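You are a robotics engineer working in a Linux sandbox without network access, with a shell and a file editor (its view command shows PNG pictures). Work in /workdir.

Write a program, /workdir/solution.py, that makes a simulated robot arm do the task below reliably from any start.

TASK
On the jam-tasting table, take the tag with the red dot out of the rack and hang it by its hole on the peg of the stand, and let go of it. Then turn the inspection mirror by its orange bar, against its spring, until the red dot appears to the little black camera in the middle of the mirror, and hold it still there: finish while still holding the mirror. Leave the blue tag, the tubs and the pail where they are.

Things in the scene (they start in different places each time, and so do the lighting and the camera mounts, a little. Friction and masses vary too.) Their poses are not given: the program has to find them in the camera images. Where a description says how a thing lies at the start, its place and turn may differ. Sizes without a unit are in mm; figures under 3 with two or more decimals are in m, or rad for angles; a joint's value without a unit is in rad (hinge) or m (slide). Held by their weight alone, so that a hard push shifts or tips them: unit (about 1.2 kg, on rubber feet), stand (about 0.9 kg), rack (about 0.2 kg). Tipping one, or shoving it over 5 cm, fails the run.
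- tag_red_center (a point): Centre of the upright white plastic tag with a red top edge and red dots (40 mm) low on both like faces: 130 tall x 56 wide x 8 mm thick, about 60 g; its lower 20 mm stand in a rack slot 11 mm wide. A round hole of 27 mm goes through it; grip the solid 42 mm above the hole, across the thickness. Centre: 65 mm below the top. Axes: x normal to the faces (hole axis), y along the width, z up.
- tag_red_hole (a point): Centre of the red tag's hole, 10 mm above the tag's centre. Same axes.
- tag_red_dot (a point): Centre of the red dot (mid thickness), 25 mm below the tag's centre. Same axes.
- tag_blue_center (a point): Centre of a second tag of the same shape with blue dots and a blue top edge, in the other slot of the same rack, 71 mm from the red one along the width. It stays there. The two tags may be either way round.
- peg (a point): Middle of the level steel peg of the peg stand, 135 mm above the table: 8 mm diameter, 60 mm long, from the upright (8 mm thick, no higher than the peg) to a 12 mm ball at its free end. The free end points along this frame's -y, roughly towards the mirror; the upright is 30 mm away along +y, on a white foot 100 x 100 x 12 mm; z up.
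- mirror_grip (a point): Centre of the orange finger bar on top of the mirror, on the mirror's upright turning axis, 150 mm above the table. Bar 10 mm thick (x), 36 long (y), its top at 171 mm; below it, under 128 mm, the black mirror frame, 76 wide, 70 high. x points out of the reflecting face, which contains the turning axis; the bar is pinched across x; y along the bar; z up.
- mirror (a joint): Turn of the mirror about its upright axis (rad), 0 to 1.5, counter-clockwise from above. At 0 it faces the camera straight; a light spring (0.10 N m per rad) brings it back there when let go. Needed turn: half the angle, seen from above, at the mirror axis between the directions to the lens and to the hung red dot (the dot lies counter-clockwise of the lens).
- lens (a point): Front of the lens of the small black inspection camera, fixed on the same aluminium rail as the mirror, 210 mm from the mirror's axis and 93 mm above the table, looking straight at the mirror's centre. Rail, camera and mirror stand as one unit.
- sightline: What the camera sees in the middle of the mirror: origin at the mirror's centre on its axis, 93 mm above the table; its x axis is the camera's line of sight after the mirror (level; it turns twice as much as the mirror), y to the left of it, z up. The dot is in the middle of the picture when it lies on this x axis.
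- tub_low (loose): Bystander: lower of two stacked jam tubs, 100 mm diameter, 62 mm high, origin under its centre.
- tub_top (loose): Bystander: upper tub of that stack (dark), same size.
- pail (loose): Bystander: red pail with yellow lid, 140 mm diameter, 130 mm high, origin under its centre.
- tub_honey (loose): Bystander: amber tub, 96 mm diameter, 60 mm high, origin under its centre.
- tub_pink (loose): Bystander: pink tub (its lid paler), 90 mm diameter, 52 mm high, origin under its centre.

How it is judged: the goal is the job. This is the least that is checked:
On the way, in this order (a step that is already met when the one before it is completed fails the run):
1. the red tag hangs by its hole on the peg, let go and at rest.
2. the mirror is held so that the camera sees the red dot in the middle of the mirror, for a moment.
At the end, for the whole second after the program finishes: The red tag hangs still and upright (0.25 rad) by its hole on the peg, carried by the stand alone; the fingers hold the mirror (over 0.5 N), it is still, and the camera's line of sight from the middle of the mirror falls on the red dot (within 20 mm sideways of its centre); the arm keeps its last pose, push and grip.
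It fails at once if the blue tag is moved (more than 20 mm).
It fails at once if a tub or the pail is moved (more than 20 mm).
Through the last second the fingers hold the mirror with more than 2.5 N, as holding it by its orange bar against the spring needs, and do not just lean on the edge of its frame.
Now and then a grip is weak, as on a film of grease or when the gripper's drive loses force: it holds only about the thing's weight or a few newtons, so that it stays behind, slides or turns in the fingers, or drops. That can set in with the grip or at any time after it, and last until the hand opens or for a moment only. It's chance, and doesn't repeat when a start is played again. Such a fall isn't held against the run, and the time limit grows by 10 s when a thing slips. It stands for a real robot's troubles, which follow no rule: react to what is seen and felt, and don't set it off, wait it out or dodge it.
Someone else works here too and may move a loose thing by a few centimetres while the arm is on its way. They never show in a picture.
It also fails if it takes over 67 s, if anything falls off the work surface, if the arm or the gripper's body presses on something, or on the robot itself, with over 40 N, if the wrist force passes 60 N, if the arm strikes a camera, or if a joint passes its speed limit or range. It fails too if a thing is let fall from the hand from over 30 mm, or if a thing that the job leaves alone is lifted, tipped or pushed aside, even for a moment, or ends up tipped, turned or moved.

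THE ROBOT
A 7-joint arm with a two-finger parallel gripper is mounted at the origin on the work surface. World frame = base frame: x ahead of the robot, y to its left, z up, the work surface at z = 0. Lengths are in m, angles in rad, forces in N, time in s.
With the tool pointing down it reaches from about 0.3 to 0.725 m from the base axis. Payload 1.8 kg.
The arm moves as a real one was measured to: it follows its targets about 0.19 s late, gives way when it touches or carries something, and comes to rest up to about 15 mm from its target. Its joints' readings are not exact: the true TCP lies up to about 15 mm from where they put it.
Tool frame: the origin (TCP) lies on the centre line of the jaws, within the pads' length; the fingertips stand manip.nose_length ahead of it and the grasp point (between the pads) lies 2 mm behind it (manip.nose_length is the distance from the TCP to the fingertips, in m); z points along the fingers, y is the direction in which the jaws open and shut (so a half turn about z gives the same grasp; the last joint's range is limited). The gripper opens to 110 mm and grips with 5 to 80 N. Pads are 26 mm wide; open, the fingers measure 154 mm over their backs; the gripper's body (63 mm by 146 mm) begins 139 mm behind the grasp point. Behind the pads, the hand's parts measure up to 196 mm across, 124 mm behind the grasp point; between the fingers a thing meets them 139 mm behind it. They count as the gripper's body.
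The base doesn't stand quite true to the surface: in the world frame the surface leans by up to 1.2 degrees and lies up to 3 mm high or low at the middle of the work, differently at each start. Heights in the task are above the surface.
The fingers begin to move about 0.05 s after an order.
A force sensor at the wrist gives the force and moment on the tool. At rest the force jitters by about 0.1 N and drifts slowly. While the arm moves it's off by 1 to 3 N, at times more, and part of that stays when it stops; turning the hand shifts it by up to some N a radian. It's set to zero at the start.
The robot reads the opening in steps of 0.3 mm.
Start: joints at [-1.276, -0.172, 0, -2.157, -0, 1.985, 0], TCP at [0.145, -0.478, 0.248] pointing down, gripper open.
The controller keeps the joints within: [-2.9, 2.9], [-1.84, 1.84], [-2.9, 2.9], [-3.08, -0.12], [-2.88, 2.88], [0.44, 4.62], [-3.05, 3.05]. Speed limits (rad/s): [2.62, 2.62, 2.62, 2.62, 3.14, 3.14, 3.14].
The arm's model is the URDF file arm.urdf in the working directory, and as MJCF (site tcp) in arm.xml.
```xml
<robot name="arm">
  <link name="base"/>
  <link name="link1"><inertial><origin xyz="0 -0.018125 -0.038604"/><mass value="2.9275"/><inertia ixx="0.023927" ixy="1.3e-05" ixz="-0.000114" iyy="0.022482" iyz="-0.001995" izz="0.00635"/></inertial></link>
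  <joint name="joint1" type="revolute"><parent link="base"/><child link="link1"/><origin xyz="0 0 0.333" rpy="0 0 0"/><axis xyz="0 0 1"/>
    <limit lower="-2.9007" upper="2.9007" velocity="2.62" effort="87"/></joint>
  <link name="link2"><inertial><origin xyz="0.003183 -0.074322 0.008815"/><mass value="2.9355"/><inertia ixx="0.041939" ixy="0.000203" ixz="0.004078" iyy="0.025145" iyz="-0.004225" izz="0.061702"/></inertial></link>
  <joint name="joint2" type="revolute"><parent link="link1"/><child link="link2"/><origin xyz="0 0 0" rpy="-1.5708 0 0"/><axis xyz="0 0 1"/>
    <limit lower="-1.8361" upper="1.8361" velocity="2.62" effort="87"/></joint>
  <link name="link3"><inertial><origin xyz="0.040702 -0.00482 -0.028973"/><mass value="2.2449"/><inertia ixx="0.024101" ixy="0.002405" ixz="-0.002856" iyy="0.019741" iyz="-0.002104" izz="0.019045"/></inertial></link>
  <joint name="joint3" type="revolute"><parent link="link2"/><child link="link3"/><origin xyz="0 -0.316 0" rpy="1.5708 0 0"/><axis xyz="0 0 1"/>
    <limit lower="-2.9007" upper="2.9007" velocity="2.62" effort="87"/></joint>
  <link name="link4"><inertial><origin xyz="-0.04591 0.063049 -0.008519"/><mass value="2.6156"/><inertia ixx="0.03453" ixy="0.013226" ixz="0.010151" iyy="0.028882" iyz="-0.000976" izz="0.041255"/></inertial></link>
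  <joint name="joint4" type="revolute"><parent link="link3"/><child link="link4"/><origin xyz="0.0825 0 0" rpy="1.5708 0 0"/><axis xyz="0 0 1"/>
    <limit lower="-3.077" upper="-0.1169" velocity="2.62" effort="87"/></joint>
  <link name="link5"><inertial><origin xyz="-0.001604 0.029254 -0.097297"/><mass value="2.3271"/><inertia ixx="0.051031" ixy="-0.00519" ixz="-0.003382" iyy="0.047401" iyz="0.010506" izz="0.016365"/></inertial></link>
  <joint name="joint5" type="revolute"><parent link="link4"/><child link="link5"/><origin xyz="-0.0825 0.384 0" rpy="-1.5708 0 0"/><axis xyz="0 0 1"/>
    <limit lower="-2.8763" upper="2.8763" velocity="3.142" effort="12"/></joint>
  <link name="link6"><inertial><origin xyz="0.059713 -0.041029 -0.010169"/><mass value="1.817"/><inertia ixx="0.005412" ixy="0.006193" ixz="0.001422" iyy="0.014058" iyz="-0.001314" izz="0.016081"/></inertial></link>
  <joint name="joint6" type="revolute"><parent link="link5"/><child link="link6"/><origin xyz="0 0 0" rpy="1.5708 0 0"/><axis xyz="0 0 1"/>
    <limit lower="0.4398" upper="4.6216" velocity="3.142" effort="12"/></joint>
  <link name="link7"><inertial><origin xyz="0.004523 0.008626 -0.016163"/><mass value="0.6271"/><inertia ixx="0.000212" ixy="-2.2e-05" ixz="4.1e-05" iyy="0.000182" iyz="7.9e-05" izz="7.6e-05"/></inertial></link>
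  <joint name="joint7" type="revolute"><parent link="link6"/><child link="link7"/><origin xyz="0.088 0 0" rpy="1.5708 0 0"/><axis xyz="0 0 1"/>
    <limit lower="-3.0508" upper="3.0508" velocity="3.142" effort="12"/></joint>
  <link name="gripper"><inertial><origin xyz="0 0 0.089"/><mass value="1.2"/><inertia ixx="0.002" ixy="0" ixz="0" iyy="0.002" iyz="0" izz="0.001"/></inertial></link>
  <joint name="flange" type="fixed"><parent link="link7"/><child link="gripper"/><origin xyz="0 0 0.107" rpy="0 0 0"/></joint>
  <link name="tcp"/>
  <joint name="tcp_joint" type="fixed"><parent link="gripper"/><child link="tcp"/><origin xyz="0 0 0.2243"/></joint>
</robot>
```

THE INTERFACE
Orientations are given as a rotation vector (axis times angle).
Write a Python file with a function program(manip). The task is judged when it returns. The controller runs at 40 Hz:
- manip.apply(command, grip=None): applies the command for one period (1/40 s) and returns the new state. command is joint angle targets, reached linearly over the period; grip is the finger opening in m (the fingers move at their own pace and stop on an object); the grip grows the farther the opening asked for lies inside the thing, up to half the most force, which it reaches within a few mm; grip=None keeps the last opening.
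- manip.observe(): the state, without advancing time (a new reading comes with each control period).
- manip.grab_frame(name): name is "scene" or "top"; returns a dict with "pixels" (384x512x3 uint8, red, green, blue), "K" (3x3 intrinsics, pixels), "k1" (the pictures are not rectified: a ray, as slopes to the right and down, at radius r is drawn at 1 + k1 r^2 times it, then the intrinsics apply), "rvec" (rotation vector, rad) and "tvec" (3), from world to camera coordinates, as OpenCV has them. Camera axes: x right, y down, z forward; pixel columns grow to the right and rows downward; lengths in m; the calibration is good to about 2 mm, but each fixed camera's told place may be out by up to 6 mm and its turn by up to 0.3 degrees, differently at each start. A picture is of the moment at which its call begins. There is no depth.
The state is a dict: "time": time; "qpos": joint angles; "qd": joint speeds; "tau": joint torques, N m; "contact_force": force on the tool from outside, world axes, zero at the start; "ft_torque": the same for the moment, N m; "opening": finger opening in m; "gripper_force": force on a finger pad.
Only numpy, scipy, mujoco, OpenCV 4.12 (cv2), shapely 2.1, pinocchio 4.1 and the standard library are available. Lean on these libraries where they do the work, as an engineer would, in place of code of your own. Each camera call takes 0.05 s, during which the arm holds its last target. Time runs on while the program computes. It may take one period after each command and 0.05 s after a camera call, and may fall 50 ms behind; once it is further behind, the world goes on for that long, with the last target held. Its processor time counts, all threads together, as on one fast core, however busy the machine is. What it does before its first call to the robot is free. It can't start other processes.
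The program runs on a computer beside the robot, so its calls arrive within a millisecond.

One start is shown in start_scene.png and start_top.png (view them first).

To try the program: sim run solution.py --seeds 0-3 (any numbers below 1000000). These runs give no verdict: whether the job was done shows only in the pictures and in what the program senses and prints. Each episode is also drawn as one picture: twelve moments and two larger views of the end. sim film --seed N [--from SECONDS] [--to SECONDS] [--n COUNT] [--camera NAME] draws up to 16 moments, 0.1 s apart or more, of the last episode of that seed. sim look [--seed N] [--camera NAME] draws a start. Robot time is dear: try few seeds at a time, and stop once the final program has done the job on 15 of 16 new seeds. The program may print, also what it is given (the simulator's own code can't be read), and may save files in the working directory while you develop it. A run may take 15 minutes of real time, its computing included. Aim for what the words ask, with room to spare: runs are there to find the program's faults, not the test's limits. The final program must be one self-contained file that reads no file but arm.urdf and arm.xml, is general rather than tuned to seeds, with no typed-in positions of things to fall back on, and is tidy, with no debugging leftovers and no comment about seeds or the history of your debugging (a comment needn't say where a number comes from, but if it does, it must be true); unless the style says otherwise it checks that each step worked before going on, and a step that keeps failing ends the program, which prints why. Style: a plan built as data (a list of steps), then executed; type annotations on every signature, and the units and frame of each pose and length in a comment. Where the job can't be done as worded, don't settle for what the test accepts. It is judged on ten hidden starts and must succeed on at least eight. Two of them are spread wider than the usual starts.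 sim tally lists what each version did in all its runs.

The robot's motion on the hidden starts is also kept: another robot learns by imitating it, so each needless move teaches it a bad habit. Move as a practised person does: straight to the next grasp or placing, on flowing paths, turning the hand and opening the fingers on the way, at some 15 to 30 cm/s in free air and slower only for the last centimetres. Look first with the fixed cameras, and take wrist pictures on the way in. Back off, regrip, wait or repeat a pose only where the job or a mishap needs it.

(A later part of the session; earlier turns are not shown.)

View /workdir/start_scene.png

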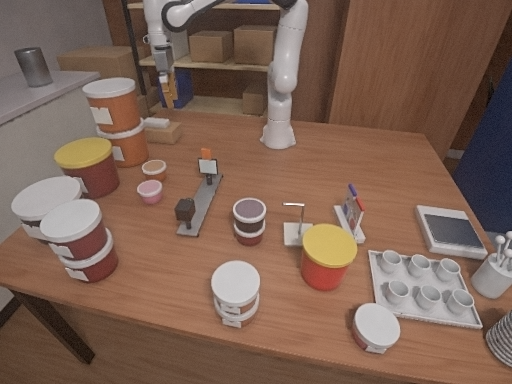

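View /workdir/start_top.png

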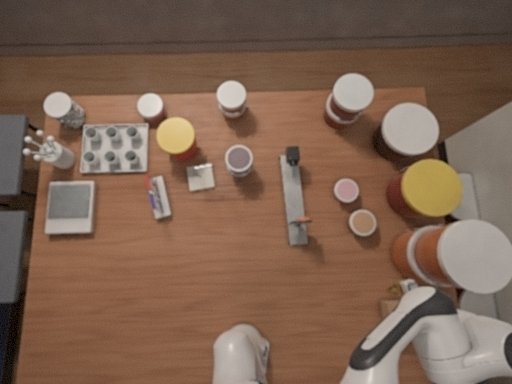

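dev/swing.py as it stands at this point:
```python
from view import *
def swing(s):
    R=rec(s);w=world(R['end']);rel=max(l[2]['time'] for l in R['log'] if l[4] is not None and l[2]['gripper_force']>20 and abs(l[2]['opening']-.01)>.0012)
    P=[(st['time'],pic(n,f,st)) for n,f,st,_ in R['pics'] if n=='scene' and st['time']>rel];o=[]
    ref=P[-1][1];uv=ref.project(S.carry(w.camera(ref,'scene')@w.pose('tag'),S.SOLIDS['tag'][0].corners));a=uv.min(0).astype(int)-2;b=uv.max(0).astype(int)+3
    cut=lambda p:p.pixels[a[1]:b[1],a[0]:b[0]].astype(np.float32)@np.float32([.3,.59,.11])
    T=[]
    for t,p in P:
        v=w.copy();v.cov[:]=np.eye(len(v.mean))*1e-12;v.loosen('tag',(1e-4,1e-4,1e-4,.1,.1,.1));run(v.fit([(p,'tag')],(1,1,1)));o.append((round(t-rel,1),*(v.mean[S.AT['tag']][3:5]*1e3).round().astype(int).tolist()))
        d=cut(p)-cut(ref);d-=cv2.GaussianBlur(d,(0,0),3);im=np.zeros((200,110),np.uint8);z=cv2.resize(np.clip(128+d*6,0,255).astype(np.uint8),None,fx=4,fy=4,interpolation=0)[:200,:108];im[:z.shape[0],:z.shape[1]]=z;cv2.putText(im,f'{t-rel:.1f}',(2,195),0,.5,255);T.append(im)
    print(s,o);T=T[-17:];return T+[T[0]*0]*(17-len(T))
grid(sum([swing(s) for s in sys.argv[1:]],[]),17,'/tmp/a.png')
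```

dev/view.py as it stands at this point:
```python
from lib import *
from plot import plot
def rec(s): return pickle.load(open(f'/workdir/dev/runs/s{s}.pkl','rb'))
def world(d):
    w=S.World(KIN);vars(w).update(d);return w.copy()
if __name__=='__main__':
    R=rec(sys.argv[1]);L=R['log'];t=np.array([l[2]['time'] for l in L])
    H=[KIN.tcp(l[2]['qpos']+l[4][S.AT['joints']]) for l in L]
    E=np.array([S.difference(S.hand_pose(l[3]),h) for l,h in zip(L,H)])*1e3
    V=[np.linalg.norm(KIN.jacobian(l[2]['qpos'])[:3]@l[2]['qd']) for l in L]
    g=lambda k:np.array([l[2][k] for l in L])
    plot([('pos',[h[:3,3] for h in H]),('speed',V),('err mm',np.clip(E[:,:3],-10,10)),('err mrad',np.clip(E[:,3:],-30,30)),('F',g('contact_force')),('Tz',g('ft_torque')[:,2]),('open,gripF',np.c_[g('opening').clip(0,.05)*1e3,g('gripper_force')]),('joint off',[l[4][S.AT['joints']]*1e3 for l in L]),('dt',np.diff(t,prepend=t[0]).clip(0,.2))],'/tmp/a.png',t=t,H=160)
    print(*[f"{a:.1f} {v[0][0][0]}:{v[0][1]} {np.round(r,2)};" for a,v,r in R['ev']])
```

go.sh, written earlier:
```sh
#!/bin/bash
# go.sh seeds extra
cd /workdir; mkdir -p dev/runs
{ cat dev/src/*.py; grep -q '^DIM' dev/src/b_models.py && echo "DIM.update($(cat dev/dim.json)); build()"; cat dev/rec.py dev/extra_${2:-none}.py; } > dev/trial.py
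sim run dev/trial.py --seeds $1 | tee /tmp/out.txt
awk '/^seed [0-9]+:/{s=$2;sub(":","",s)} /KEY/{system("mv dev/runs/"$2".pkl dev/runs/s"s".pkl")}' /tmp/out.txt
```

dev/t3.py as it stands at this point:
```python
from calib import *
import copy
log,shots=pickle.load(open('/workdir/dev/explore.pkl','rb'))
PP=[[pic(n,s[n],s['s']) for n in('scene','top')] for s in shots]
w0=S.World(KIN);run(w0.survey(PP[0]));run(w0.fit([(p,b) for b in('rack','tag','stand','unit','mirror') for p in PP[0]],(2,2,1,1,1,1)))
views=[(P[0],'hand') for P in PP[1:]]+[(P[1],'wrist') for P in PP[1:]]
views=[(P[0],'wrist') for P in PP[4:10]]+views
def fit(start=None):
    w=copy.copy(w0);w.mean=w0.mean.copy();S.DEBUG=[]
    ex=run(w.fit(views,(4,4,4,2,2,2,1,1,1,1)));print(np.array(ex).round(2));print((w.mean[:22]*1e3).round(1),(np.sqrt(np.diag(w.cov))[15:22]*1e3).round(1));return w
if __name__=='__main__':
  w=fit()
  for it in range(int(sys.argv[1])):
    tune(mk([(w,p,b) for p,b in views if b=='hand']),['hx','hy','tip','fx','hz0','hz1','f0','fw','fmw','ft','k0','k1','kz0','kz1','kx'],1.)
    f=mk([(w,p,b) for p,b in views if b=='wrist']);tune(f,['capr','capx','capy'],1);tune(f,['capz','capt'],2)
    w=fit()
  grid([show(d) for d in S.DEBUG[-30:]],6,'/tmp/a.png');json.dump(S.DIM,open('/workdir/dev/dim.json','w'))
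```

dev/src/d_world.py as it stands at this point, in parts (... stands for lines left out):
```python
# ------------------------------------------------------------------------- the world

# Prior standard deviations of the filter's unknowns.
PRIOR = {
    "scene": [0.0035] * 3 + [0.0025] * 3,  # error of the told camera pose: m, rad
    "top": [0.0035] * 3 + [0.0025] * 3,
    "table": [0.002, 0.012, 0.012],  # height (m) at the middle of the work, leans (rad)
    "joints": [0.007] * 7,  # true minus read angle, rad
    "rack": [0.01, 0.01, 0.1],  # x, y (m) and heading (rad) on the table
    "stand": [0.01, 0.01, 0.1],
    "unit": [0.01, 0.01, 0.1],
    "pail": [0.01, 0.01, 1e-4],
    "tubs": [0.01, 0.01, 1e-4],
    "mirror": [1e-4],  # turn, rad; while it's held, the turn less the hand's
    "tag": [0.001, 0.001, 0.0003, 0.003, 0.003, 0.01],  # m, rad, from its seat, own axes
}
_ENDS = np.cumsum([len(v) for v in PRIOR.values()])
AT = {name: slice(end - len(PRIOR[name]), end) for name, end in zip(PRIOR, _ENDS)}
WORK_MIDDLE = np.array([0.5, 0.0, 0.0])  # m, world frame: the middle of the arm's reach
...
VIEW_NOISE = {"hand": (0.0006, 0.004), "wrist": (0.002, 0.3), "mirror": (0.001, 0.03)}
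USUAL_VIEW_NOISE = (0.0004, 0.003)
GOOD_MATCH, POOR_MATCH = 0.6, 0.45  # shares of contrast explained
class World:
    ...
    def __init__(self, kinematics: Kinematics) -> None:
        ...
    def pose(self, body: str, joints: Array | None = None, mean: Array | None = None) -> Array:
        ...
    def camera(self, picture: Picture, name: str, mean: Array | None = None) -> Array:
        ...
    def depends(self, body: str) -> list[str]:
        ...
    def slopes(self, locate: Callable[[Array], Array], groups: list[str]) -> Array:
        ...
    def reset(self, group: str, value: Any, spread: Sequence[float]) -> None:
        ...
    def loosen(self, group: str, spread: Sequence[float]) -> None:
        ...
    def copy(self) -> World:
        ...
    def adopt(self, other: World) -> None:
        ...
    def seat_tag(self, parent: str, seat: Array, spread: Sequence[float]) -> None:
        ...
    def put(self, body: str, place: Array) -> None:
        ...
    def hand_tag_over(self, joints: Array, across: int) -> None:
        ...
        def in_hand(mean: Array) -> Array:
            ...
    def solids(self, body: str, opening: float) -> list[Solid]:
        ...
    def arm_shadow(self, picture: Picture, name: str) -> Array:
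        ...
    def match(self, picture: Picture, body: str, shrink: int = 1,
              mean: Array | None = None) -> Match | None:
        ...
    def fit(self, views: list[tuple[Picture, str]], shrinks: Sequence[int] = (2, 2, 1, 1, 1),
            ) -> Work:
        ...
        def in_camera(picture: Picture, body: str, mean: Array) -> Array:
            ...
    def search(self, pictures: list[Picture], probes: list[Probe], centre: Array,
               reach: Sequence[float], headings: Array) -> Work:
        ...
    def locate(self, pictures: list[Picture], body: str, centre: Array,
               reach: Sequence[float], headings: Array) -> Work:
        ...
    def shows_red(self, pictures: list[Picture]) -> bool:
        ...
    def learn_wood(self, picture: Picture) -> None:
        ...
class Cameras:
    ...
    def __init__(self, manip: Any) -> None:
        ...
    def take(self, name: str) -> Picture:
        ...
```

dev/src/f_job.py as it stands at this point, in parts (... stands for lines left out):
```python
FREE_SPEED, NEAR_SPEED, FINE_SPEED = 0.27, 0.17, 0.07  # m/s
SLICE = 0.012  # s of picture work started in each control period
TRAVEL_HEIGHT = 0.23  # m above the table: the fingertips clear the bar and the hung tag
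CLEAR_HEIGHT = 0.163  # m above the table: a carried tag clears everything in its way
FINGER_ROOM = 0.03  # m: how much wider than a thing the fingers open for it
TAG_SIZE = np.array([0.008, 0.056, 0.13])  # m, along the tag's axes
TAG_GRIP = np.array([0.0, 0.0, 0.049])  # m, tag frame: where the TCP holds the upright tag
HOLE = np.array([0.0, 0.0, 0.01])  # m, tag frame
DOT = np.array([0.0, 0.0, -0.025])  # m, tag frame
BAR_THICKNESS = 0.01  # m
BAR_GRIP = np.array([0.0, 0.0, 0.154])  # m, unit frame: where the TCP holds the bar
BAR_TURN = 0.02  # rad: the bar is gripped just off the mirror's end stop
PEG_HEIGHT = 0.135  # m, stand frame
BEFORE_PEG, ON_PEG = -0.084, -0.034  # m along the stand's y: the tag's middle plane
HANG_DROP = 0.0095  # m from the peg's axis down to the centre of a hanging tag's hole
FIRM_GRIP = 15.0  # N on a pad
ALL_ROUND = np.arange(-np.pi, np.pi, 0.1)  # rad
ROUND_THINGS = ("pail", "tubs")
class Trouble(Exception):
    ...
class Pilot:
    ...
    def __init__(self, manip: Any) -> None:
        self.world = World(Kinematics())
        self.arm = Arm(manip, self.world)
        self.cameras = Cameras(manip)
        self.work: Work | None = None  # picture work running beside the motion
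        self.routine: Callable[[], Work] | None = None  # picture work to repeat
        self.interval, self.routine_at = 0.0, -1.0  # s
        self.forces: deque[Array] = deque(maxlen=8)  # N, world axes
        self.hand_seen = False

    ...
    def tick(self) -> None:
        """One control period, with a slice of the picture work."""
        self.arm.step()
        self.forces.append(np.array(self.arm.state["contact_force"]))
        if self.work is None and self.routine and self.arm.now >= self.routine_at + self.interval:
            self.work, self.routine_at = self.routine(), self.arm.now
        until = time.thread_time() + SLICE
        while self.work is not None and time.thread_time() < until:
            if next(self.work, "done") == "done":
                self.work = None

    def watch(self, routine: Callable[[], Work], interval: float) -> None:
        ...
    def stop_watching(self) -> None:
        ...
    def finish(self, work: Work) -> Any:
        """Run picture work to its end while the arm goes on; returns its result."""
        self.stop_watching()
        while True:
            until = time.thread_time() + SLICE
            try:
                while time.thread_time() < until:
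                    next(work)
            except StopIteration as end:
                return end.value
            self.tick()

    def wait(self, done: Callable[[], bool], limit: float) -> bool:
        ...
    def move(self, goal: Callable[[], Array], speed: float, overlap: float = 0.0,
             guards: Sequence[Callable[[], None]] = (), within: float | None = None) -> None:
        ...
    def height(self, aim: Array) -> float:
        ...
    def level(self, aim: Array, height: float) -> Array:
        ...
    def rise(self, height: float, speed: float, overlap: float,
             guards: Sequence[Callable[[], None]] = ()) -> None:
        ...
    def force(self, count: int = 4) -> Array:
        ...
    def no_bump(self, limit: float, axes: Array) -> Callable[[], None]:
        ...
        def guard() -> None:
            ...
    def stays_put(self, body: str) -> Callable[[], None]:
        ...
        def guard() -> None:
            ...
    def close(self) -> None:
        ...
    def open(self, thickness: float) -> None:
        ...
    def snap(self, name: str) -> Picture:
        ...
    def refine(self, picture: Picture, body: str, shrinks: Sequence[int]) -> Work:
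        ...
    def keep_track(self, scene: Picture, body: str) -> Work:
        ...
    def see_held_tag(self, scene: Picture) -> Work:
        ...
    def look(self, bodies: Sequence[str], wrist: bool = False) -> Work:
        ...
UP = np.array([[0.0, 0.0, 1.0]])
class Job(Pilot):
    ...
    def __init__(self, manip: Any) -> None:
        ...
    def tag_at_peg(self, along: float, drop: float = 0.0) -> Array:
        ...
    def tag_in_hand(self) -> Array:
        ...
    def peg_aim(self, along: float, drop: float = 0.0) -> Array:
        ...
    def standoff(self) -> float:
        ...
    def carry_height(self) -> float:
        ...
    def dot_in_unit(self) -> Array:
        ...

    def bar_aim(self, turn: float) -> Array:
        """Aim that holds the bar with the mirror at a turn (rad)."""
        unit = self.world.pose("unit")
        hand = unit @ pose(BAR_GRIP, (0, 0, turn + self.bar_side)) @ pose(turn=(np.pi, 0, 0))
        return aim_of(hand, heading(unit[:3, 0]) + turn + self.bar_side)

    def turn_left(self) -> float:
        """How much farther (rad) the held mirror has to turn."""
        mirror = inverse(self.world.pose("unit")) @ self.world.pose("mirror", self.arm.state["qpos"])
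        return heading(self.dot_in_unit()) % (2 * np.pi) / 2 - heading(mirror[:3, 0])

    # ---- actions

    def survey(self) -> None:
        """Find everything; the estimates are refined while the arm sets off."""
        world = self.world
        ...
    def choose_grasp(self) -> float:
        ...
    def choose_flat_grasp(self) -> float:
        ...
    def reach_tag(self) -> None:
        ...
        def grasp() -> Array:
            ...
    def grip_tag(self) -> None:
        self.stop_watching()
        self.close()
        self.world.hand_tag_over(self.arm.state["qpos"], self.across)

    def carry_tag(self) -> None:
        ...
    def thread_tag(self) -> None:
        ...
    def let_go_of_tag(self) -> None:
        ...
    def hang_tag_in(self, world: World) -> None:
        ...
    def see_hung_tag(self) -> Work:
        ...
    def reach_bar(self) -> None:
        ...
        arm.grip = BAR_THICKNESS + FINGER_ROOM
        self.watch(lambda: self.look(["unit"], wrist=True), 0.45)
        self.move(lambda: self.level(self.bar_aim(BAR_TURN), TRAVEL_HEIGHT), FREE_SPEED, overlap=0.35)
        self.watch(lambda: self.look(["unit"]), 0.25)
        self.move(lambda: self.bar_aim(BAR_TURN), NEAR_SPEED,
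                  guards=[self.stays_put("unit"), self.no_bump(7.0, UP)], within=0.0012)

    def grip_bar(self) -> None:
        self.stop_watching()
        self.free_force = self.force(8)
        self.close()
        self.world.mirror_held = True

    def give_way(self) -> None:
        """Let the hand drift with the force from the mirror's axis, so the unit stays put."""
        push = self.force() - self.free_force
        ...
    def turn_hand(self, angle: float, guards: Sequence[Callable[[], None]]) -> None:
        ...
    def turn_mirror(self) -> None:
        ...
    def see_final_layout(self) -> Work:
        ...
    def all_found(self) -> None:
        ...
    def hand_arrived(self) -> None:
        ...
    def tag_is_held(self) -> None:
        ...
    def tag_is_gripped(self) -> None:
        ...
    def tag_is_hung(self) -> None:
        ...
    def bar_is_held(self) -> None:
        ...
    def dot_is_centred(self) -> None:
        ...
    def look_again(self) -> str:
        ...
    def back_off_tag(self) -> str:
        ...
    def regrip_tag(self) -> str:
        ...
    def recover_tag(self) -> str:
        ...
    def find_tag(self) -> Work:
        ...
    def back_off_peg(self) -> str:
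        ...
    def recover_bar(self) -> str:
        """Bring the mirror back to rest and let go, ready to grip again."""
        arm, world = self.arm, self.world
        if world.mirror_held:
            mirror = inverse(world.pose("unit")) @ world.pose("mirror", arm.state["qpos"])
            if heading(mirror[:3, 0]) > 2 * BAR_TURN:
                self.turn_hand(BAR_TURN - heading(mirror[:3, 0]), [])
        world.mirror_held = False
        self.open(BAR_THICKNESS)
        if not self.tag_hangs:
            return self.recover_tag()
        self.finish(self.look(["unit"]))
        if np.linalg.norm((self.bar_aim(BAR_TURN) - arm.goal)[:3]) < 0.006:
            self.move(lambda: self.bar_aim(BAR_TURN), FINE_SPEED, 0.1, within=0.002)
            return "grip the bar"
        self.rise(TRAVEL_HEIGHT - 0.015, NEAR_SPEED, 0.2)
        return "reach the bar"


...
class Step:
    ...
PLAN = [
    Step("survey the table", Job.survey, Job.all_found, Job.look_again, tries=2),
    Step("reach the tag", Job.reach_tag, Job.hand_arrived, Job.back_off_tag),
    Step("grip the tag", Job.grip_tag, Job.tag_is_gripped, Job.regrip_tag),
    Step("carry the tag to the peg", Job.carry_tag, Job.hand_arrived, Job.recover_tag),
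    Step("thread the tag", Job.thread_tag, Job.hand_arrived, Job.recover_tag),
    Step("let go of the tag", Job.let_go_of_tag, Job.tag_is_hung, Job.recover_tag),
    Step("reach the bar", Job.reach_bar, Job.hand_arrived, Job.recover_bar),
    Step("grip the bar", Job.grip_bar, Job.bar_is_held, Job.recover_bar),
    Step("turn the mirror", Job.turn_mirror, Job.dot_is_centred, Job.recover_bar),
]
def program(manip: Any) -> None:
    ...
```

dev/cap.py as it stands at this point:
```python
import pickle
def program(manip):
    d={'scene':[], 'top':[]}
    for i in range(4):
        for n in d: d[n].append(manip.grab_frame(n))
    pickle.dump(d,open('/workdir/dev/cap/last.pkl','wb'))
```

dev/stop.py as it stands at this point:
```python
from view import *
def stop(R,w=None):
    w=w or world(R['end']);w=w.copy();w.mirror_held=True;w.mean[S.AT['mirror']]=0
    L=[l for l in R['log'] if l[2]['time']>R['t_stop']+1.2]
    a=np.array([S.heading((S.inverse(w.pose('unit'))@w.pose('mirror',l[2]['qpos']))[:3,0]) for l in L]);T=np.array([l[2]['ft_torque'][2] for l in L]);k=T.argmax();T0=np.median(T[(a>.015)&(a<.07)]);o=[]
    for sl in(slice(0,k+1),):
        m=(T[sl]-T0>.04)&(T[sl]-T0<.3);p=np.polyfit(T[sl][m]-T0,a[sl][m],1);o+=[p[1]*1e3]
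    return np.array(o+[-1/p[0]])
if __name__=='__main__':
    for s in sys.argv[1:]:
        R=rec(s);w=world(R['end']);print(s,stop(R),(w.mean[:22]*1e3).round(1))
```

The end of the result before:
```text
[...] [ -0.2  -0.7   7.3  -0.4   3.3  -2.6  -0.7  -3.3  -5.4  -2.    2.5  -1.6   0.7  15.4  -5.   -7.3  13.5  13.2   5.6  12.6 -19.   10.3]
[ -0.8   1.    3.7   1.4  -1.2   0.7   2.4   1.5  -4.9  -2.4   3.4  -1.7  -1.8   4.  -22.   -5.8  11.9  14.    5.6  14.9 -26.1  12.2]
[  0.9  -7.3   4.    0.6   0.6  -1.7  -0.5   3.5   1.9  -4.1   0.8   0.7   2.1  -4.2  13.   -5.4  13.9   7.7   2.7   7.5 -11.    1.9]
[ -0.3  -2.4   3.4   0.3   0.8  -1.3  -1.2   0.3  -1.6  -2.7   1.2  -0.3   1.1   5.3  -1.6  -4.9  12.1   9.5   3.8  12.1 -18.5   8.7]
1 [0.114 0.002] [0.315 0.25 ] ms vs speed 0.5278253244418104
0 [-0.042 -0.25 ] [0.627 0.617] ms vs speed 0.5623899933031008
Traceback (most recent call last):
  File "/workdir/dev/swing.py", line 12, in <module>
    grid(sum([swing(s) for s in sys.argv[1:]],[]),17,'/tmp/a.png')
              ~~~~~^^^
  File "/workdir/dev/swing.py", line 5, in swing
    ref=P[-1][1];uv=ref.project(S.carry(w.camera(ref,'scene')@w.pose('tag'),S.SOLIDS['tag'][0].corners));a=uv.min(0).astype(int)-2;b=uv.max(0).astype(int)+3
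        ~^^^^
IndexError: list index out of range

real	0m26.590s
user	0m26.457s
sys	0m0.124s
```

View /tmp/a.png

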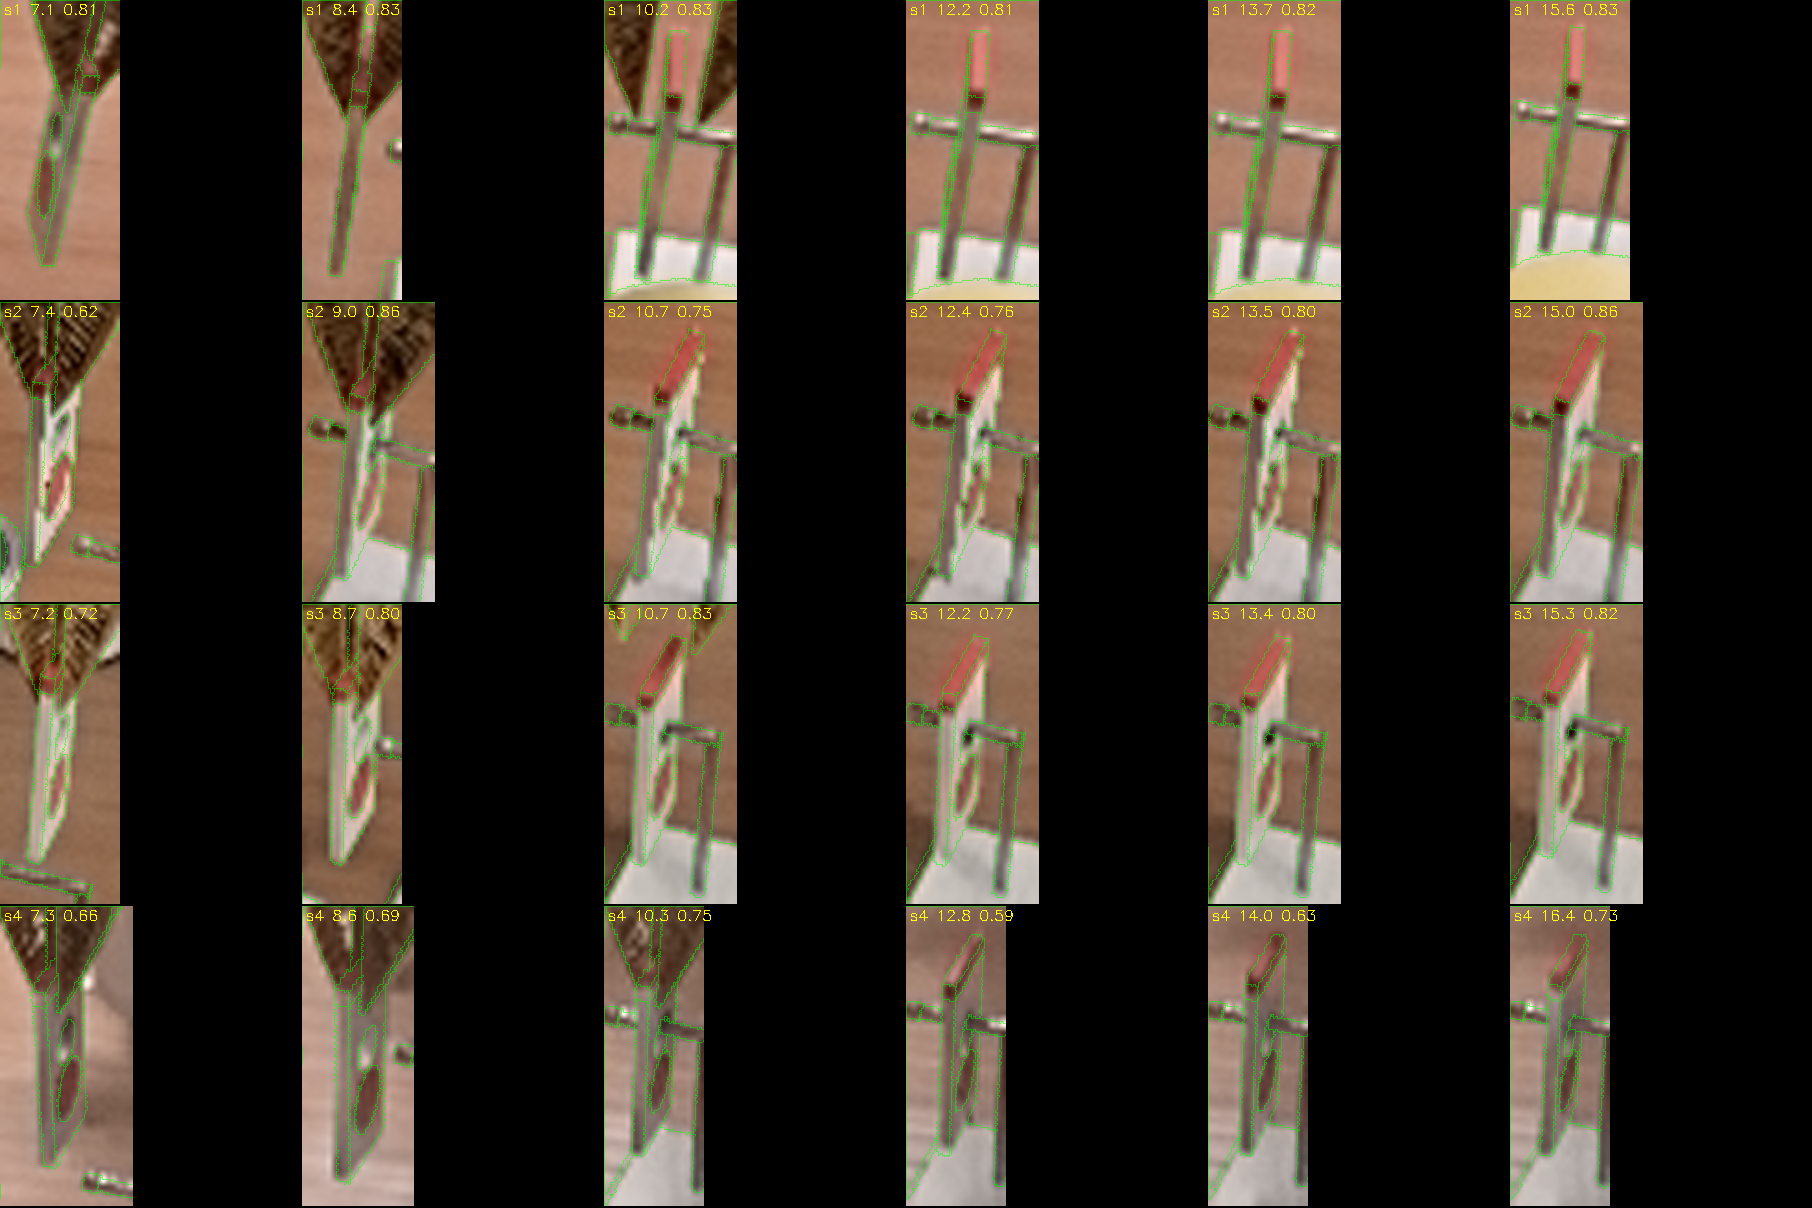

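```bash
cd /workdir; sed -i "s/rel=max(l\[2\]\['time'\] for l in R\['log'\] if .*/rel=[b[2]['time'] for a,b in zip(R['log'],R['log'][1:]) if a[1]==0 and b[1]>0][-1]/" dev/swing.py; python dev/swing.py 0 1 2 3 4
```

View /tmp/a.png

```text
0 [(0.8, -31, 13), (0.9, -20, 10), (1.1, -10, 6), (1.2, -13, 7), (1.5, -10, 5), (1.6, -10, 7), (1.8, -12, 7), (1.9, -8, 4), (2.2, -7, 5), (2.3, -9, 5), (2.5, -10, 6), (2.6, -12, 4), (2.8, -10, 6), (3.0, -12, 5), (3.1, -10, 5), (3.3, -9, 4), (3.4, -10, 6), (3.6, -10, 5), (3.8, -11, 5), (4.0, -10, 6), (4.2, -9, 7), (4.3, -14, 6), (4.5, -10, 6), (4.6, -9, 6), (4.8, -10, 6), (4.9, -10, 6), (5.0, -10, 7), (5.2, -10, 6), (5.3, -11, 6), (5.4, -10, 6), (5.5, -13, 7), (5.7, -11, 5), (5.8, -12, 6)]
1 [(0.1, 2, -1), (0.7, -17, -4), (1.2, -18, -2), (1.6, -38, -3), (2.1, -42, -4), (2.5, -30, -4), (2.8, -31, -3), (3.0, -31, -4), (3.3, -31, -3), (3.5, -30, -3), (3.9, -30, -5), (5.1, -28, -4), (5.2, -28, -4), (5.3, -27, -3), (5.5, -27, -4)]
2 [(0.1, -9, -14), (0.7, -5, -4), (1.2, 20, -14), (1.6, 16, -6), (2.1, -50, -4), (2.3, 27, -10), (2.6, -45, -1), (2.8, 29, -6), (3.1, -13, -4), (3.3, -2, -5), (3.6, 17, -8), (3.9, -1, -7), (5.0, -6, -4), (5.2, 11, -10), (5.3, 6, -10), (5.5, -7, -5)]
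3 [(0.1, 28, 1), (0.7, 47, 3), (1.2, 33, 8), (1.6, 82, 3), (1.9, 82, 1), (2.2, 81, 2), (2.4, 52, 2), (2.7, 98, -3), (2.9, 42, 2), (3.2, 97, -3), (3.4, 53, 2), (3.8, 90, 0), (4.8, 77, 2), (5.0, 81, 1), (5.1, 75, 3), (5.3, 66, 3)]
4 [(0.1, 3, 11), (0.7, -1, 26), (1.1, -49, 20), (1.6, 4, 18), (2.0, -3, -7), (2.3, -27, 25), (2.5, -18, -3), (2.8, -16, 21), (3.0, -43, 13), (3.3, -45, 7), (3.6, -36, 6), (5.3, -25, 16), (5.4, -51, -1), (5.6, -37, 11), (5.7, -15, 23)]
```

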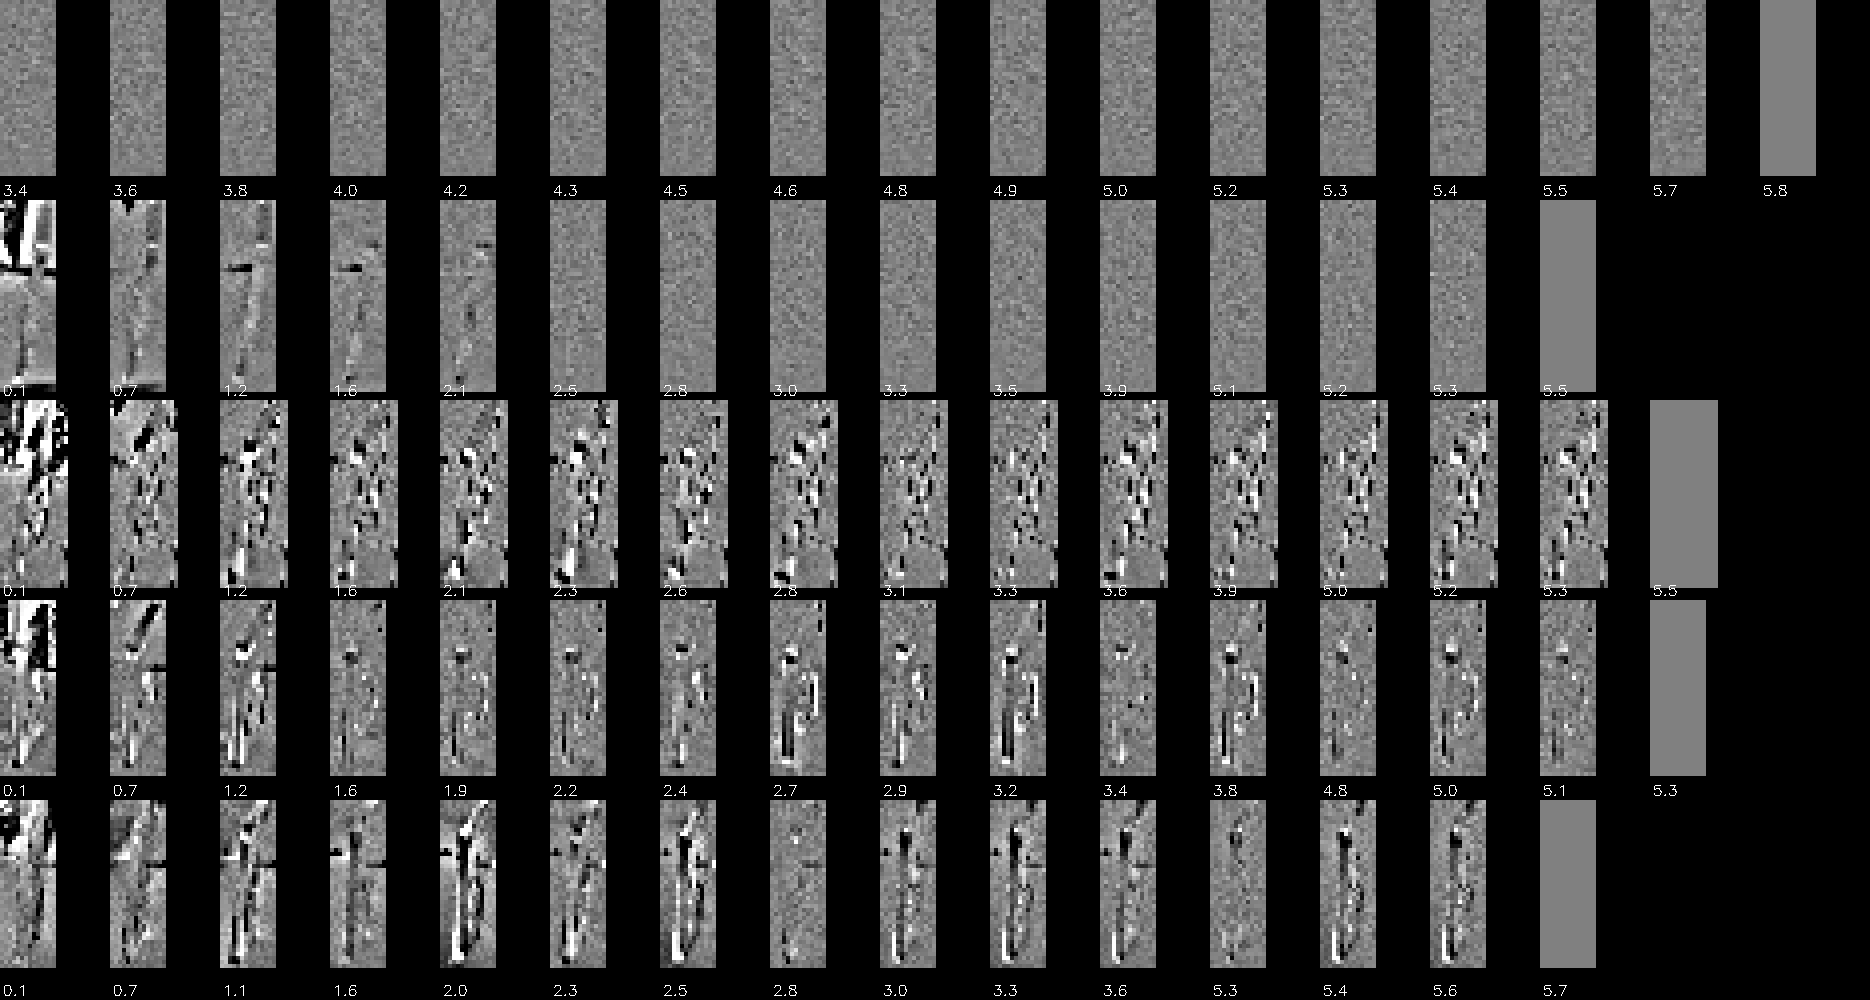

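```bash
cd /workdir; python - <<'E'
import json
d=json.load(open('dev/dim.json'));d.update(capx=1,capz=-404,capt=12.3,capr=34.4,fx=12.7,ft=2.7,k0=12,k1=42,kz0=-127,kx=14);json.dump(d,open('dev/dim.json','w'))
f='dev/src/d_world.py';s=open(f).read()
s=s.replace('"joints": [0.007] * 7','"joints": [0.009] * 7')
open(f,'w').write(s)
f='dev/src/f_job.py';s=open(f).read()
s=s.replace("BAR_TURN = 0.02  # rad: the bar is gripped just off the mirror's end stop","""BAR_TURN = -0.014  # rad: the bar is gripped leaning lightly on the mirror's end stop
STOP_STIFFNESS = 13.0  # N m/rad, measured through the gripped bar""")
s=s.replace('''        self.stop_watching()
        self.open(TAG_SIZE[self.across])
        self.hang_tag_in(self.world)
''','''        """Ease the grip off, so that the pads damp the tag while it settles on the peg."""
        self.stop_watching()
        for opening in self.arm.state["opening"] + np.linspace(-0.001, 0.001, 40):
            self.arm.grip = opening
            self.tick()
        self.open(TAG_SIZE[self.across])
''')
s=s.replace('''        self.free_force = self.force(8)
        self.close()
        self.world.mirror_held = True
''','''        self.free_force, free_twist = self.force(8), np.mean(self.twists)
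        self.close()
        self.wait(lambda: False, 4 * PERIOD)
        world.mirror_held = True
        world.mean[AT["mirror"]] = 0
        felt = -(np.mean(list(self.twists)[-3:]) - free_twist) / STOP_STIFFNESS
        seen = self.mirror_turn()
        print("felt", felt, "seen", seen)
        world.mean[AT["mirror"]] = 0.8 * (felt - seen) if felt < -0.002 else max(0.002 - seen, 0)
''').replace('''    def grip_bar(self) -> None:
''','''    def grip_bar(self) -> None:
        """Grip the bar. The end stop's push on the hand tells the mirror's true zero."""
        world = self.world
''')
s=s.replace('''        self.hand_seen = False
''','''        self.twists: deque[float] = deque(maxlen=8)  # N m about the vertical
        self.hand_seen = False
''').replace('''["contact_force"]))
''','''["contact_force"]))
        self.twists.append(float(self.arm.state["ft_torque"][2]))
''')
s=s.replace('''    def turn_left(self) -> float:
        """How much farther (rad) the held mirror has to turn."""
        mirror = inverse(self.world.pose("unit")) @ self.world.pose("mirror", self.arm.state["qpos"])
        return heading(self.dot_in_unit()) % (2 * np.pi) / 2 - heading(mirror[:3, 0])
''','''    def mirror_turn(self) -> float:
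        """The mirror's present turn (rad)."""
        mirror = self.world.pose("mirror", self.arm.state["qpos"])
        return heading(self.world.pose("unit")[:3, :3].T @ mirror[:3, 0])

    def turn_left(self) -> float:
        """How much farther (rad) the held mirror has to turn."""
        return heading(self.dot_in_unit()) % (2 * np.pi) / 2 - self.mirror_turn()
''')
s=s.replace('''        if world.mirror_held:
            mirror = inverse(world.pose("unit")) @ world.pose("mirror", arm.state["qpos"])
            if heading(mirror[:3, 0]) > 2 * BAR_TURN:
                self.turn_hand(BAR_TURN - heading(mirror[:3, 0]), [])
        world.mirror_held = False
''','''        if world.mirror_held and self.mirror_turn() > 0.05:
            self.turn_hand(-self.mirror_turn(), [])
        world.mirror_held, world.mean[AT["mirror"]] = False, 0
''')
open(f,'w').write(s)
E
sed -i "s/;w.mean\[S.AT\['mirror'\]\]=0//" dev/stop.py
sed -i "s/if a\[1\]==0 and b\[1\]>0\]\[-1\]/if a[1]<.03 and b[1]>.03][-1]/" dev/swing.py
dev/go.sh 2-4 stop; python dev/stop.py 2 3 4; python dev/swing.py 2 3 4; python - <<'E'
import sys;sys.path.insert(0,'/workdir/dev')
from view import *
print([(round(l[1]*1e3,2),round(l[2]['opening']*1e3,1),round(l[2]['gripper_force'],2)) for l in rec(2)['log'] if 0<l[1]<.02])
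E
```

View /tmp/a.png

```text
seed 2: ran (23.57 s)
  peaks (forces smoothed over 0.04 s; joint_speed as a share of its limit): {'wrist_N': 5.64, 'joint_speed': 0.34}; upsets: ['stand was moved 19 mm at 4.5 s']
  printed:
    felt -0.010443877942007075 seen -0.015379329347300111
    15.8 s, turn the mirror: the fingers don't hold the bar firmly
    felt -0.007921047468555337 seen -0.010127143099637874
    16.9 s, turn the mirror: the fingers don't hold the bar firmly
    felt -0.007708975395012649 seen -0.011293784742083316
    18.1 s, turn the mirror: the fingers don't hold the bar firmly
    felt -0.007261910215647775 seen -0.011671830212860218
    19.7 s, turn the mirror: the fingers don't hold the bar firmly
    Giving up: 'turn the mirror' failed 4 times
    KEY 1689424
seed 3: ran (19.73 s, 0.06 s of it while the program computed)
  peaks (forces smoothed over 0.04 s; joint_speed as a share of its limit): {'wrist_N': 7.35, 'joint_speed': 0.33}; upsets: ['stand was moved 25 mm at 2.8 s']
  printed:
    felt -0.005491539089167754 seen -0.015204656700939866
    Done at 15.7 s: the tag hangs and the mirror is held on its dot
    KEY 1592611
seed 4: ran (24.95 s)
  peaks (forces smoothed over 0.04 s; joint_speed as a share of its limit): {'wrist_N': 3.71, 'joint_speed': 0.35}
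  printed:
    felt -0.007743305950777851 seen -0.011545996204554557
    15.1 s, turn the mirror: the fingers don't hold the bar firmly
    felt -0.008718460499551986 seen -0.013914236023571294
    17.5 s, turn the mirror: the fingers don't hold the bar firmly
    felt -0.008823300991642032 seen -0.013910496816303124
    19.5 s, turn the mirror: the fingers don't hold the bar firmly
    felt -0.006932892164594987 seen -0.010933523078623036
    20.8 s, turn the mirror: the fingers don't hold the bar firmly
    Giving up: 'turn the mirror' failed 4 times
    KEY 1211692
seed 2 drawn, picture: /workdir/pics/film_21_2.png
seed 3 drawn, picture: /workdir/pics/film_21_3.png
seed 4 drawn, picture: /workdir/pics/film_21_4.png
3 run
2 [ 1.476 12.702] [  0.2  -1.2   8.3  -1.6   3.   -2.1  -0.5  -2.4  -2.2  -1.6   2.2  -1.7   2.2  15.4  -4.4  -8.2  10.8  10.4   2.1  10.2 -17.9   7.5]
3 [ 0.524 14.2  ] [ -1.2   3.    2.    2.7  -0.6   0.2   2.2   1.6  -4.1  -2.3   3.   -1.   -0.6   2.9 -23.7 -12.9   6.8  16.7  -0.9  12.9 -26.6   7.4]
4 [5.905 7.772] [ 1.  -7.5  2.8  0.9 -0.1 -2.5 -0.8  3.8  3.8 -2.9  1.2  1.5  1.1 -5.2 14.8  2.5 11.9  0.5 -2.8  6.7 -4.6  2.6]
2 [(0.1, -38, -1), (1.1, -53, -3), (1.6, -57, -1), (1.7, -56, -2), (1.9, -59, -2)]
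3 [(0.1, 27, -4), (0.7, 43, 4), (1.2, 8, 11), (1.6, 43, 4), (2.0, 57, 0), (2.2, 38, 1), (2.5, 46, 2), (2.7, 59, 2), (3.0, 25, 4), (3.2, 54, 3), (3.6, 42, 3), (4.6, 35, 1), (4.8, 38, 2), (4.9, 51, 1), (5.1, 46, 3)]
4 [(0.1, -16, 2), (0.9, -16, 2), (1.3, -17, 2), (1.4, -13, 2), (1.6, -17, 1)]
[(np.float64(4.82), 5.8, 40.0), (np.float64(4.87), 5.8, 40.0), (np.float64(4.92), 5.8, 40.0), (np.float64(4.97), 5.8, 40.0), (np.float64(5.02), 5.8, 40.0), (np.float64(5.08), 5.8, 40.0), (np.float64(5.13), 5.8, 39.12), (np.float64(5.18), 5.8, 37.7), (np.float64(5.23), 6.1, 36.28), (np.float64(5.28), 6.1, 35.03), (np.float64(5.33), 6.1, 34.14), (np.float64(5.38), 6.1, 33.63), (np.float64(5.43), 6.1, 33.06), (np.float64(5.49), 6.1, 32.47), (np.float64(5.54), 6.1, 31.86), (np.float64(5.59), 6.1, 31.24), (np.float64(5.64), 6.3, 30.62), (np.float64(5.69), 6.3, 30.0), (np.float64(5.74), 6.3, 29.38), (np.float64(5.79), 6.3, 28.75), (np.float64(5.84), 6.3, 28.13), (np.float64(5.9), 6.3, 27.5), (np.float64(5.95), 6.3, 26.88), (np.float64(6.0), 6.6, 26.25), (np.float64(6.05), 6.6, 25.63), (np.float64(6.1), 6.6, 25.01), (np.float64(6.15), 6.6, 24.38), (np.float64(6.2), 6.6, 23.76), (np.float64(6.25), 6.6, 23.13), (np.float64(6.31), 6.6, 22.51), (np.float64(6.36), 6.8, 21.88), (np.float64(6.41), 6.8, 21.25), (np.float64(6.46), 6.8, 20.63), (np.float64(6.51), 6.8, 20.0), (np.float64(6.56), 6.8, 19.38), (np.float64(6.61), 6.8, 18.75), (np.float64(6.67), 6.8, 18.13), (np.float64(6.72), 7.1, 17.5), (np.float64(6.77), 7.1, 16.88), (np.float64(6.82), 7.1, 16.25)]
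```

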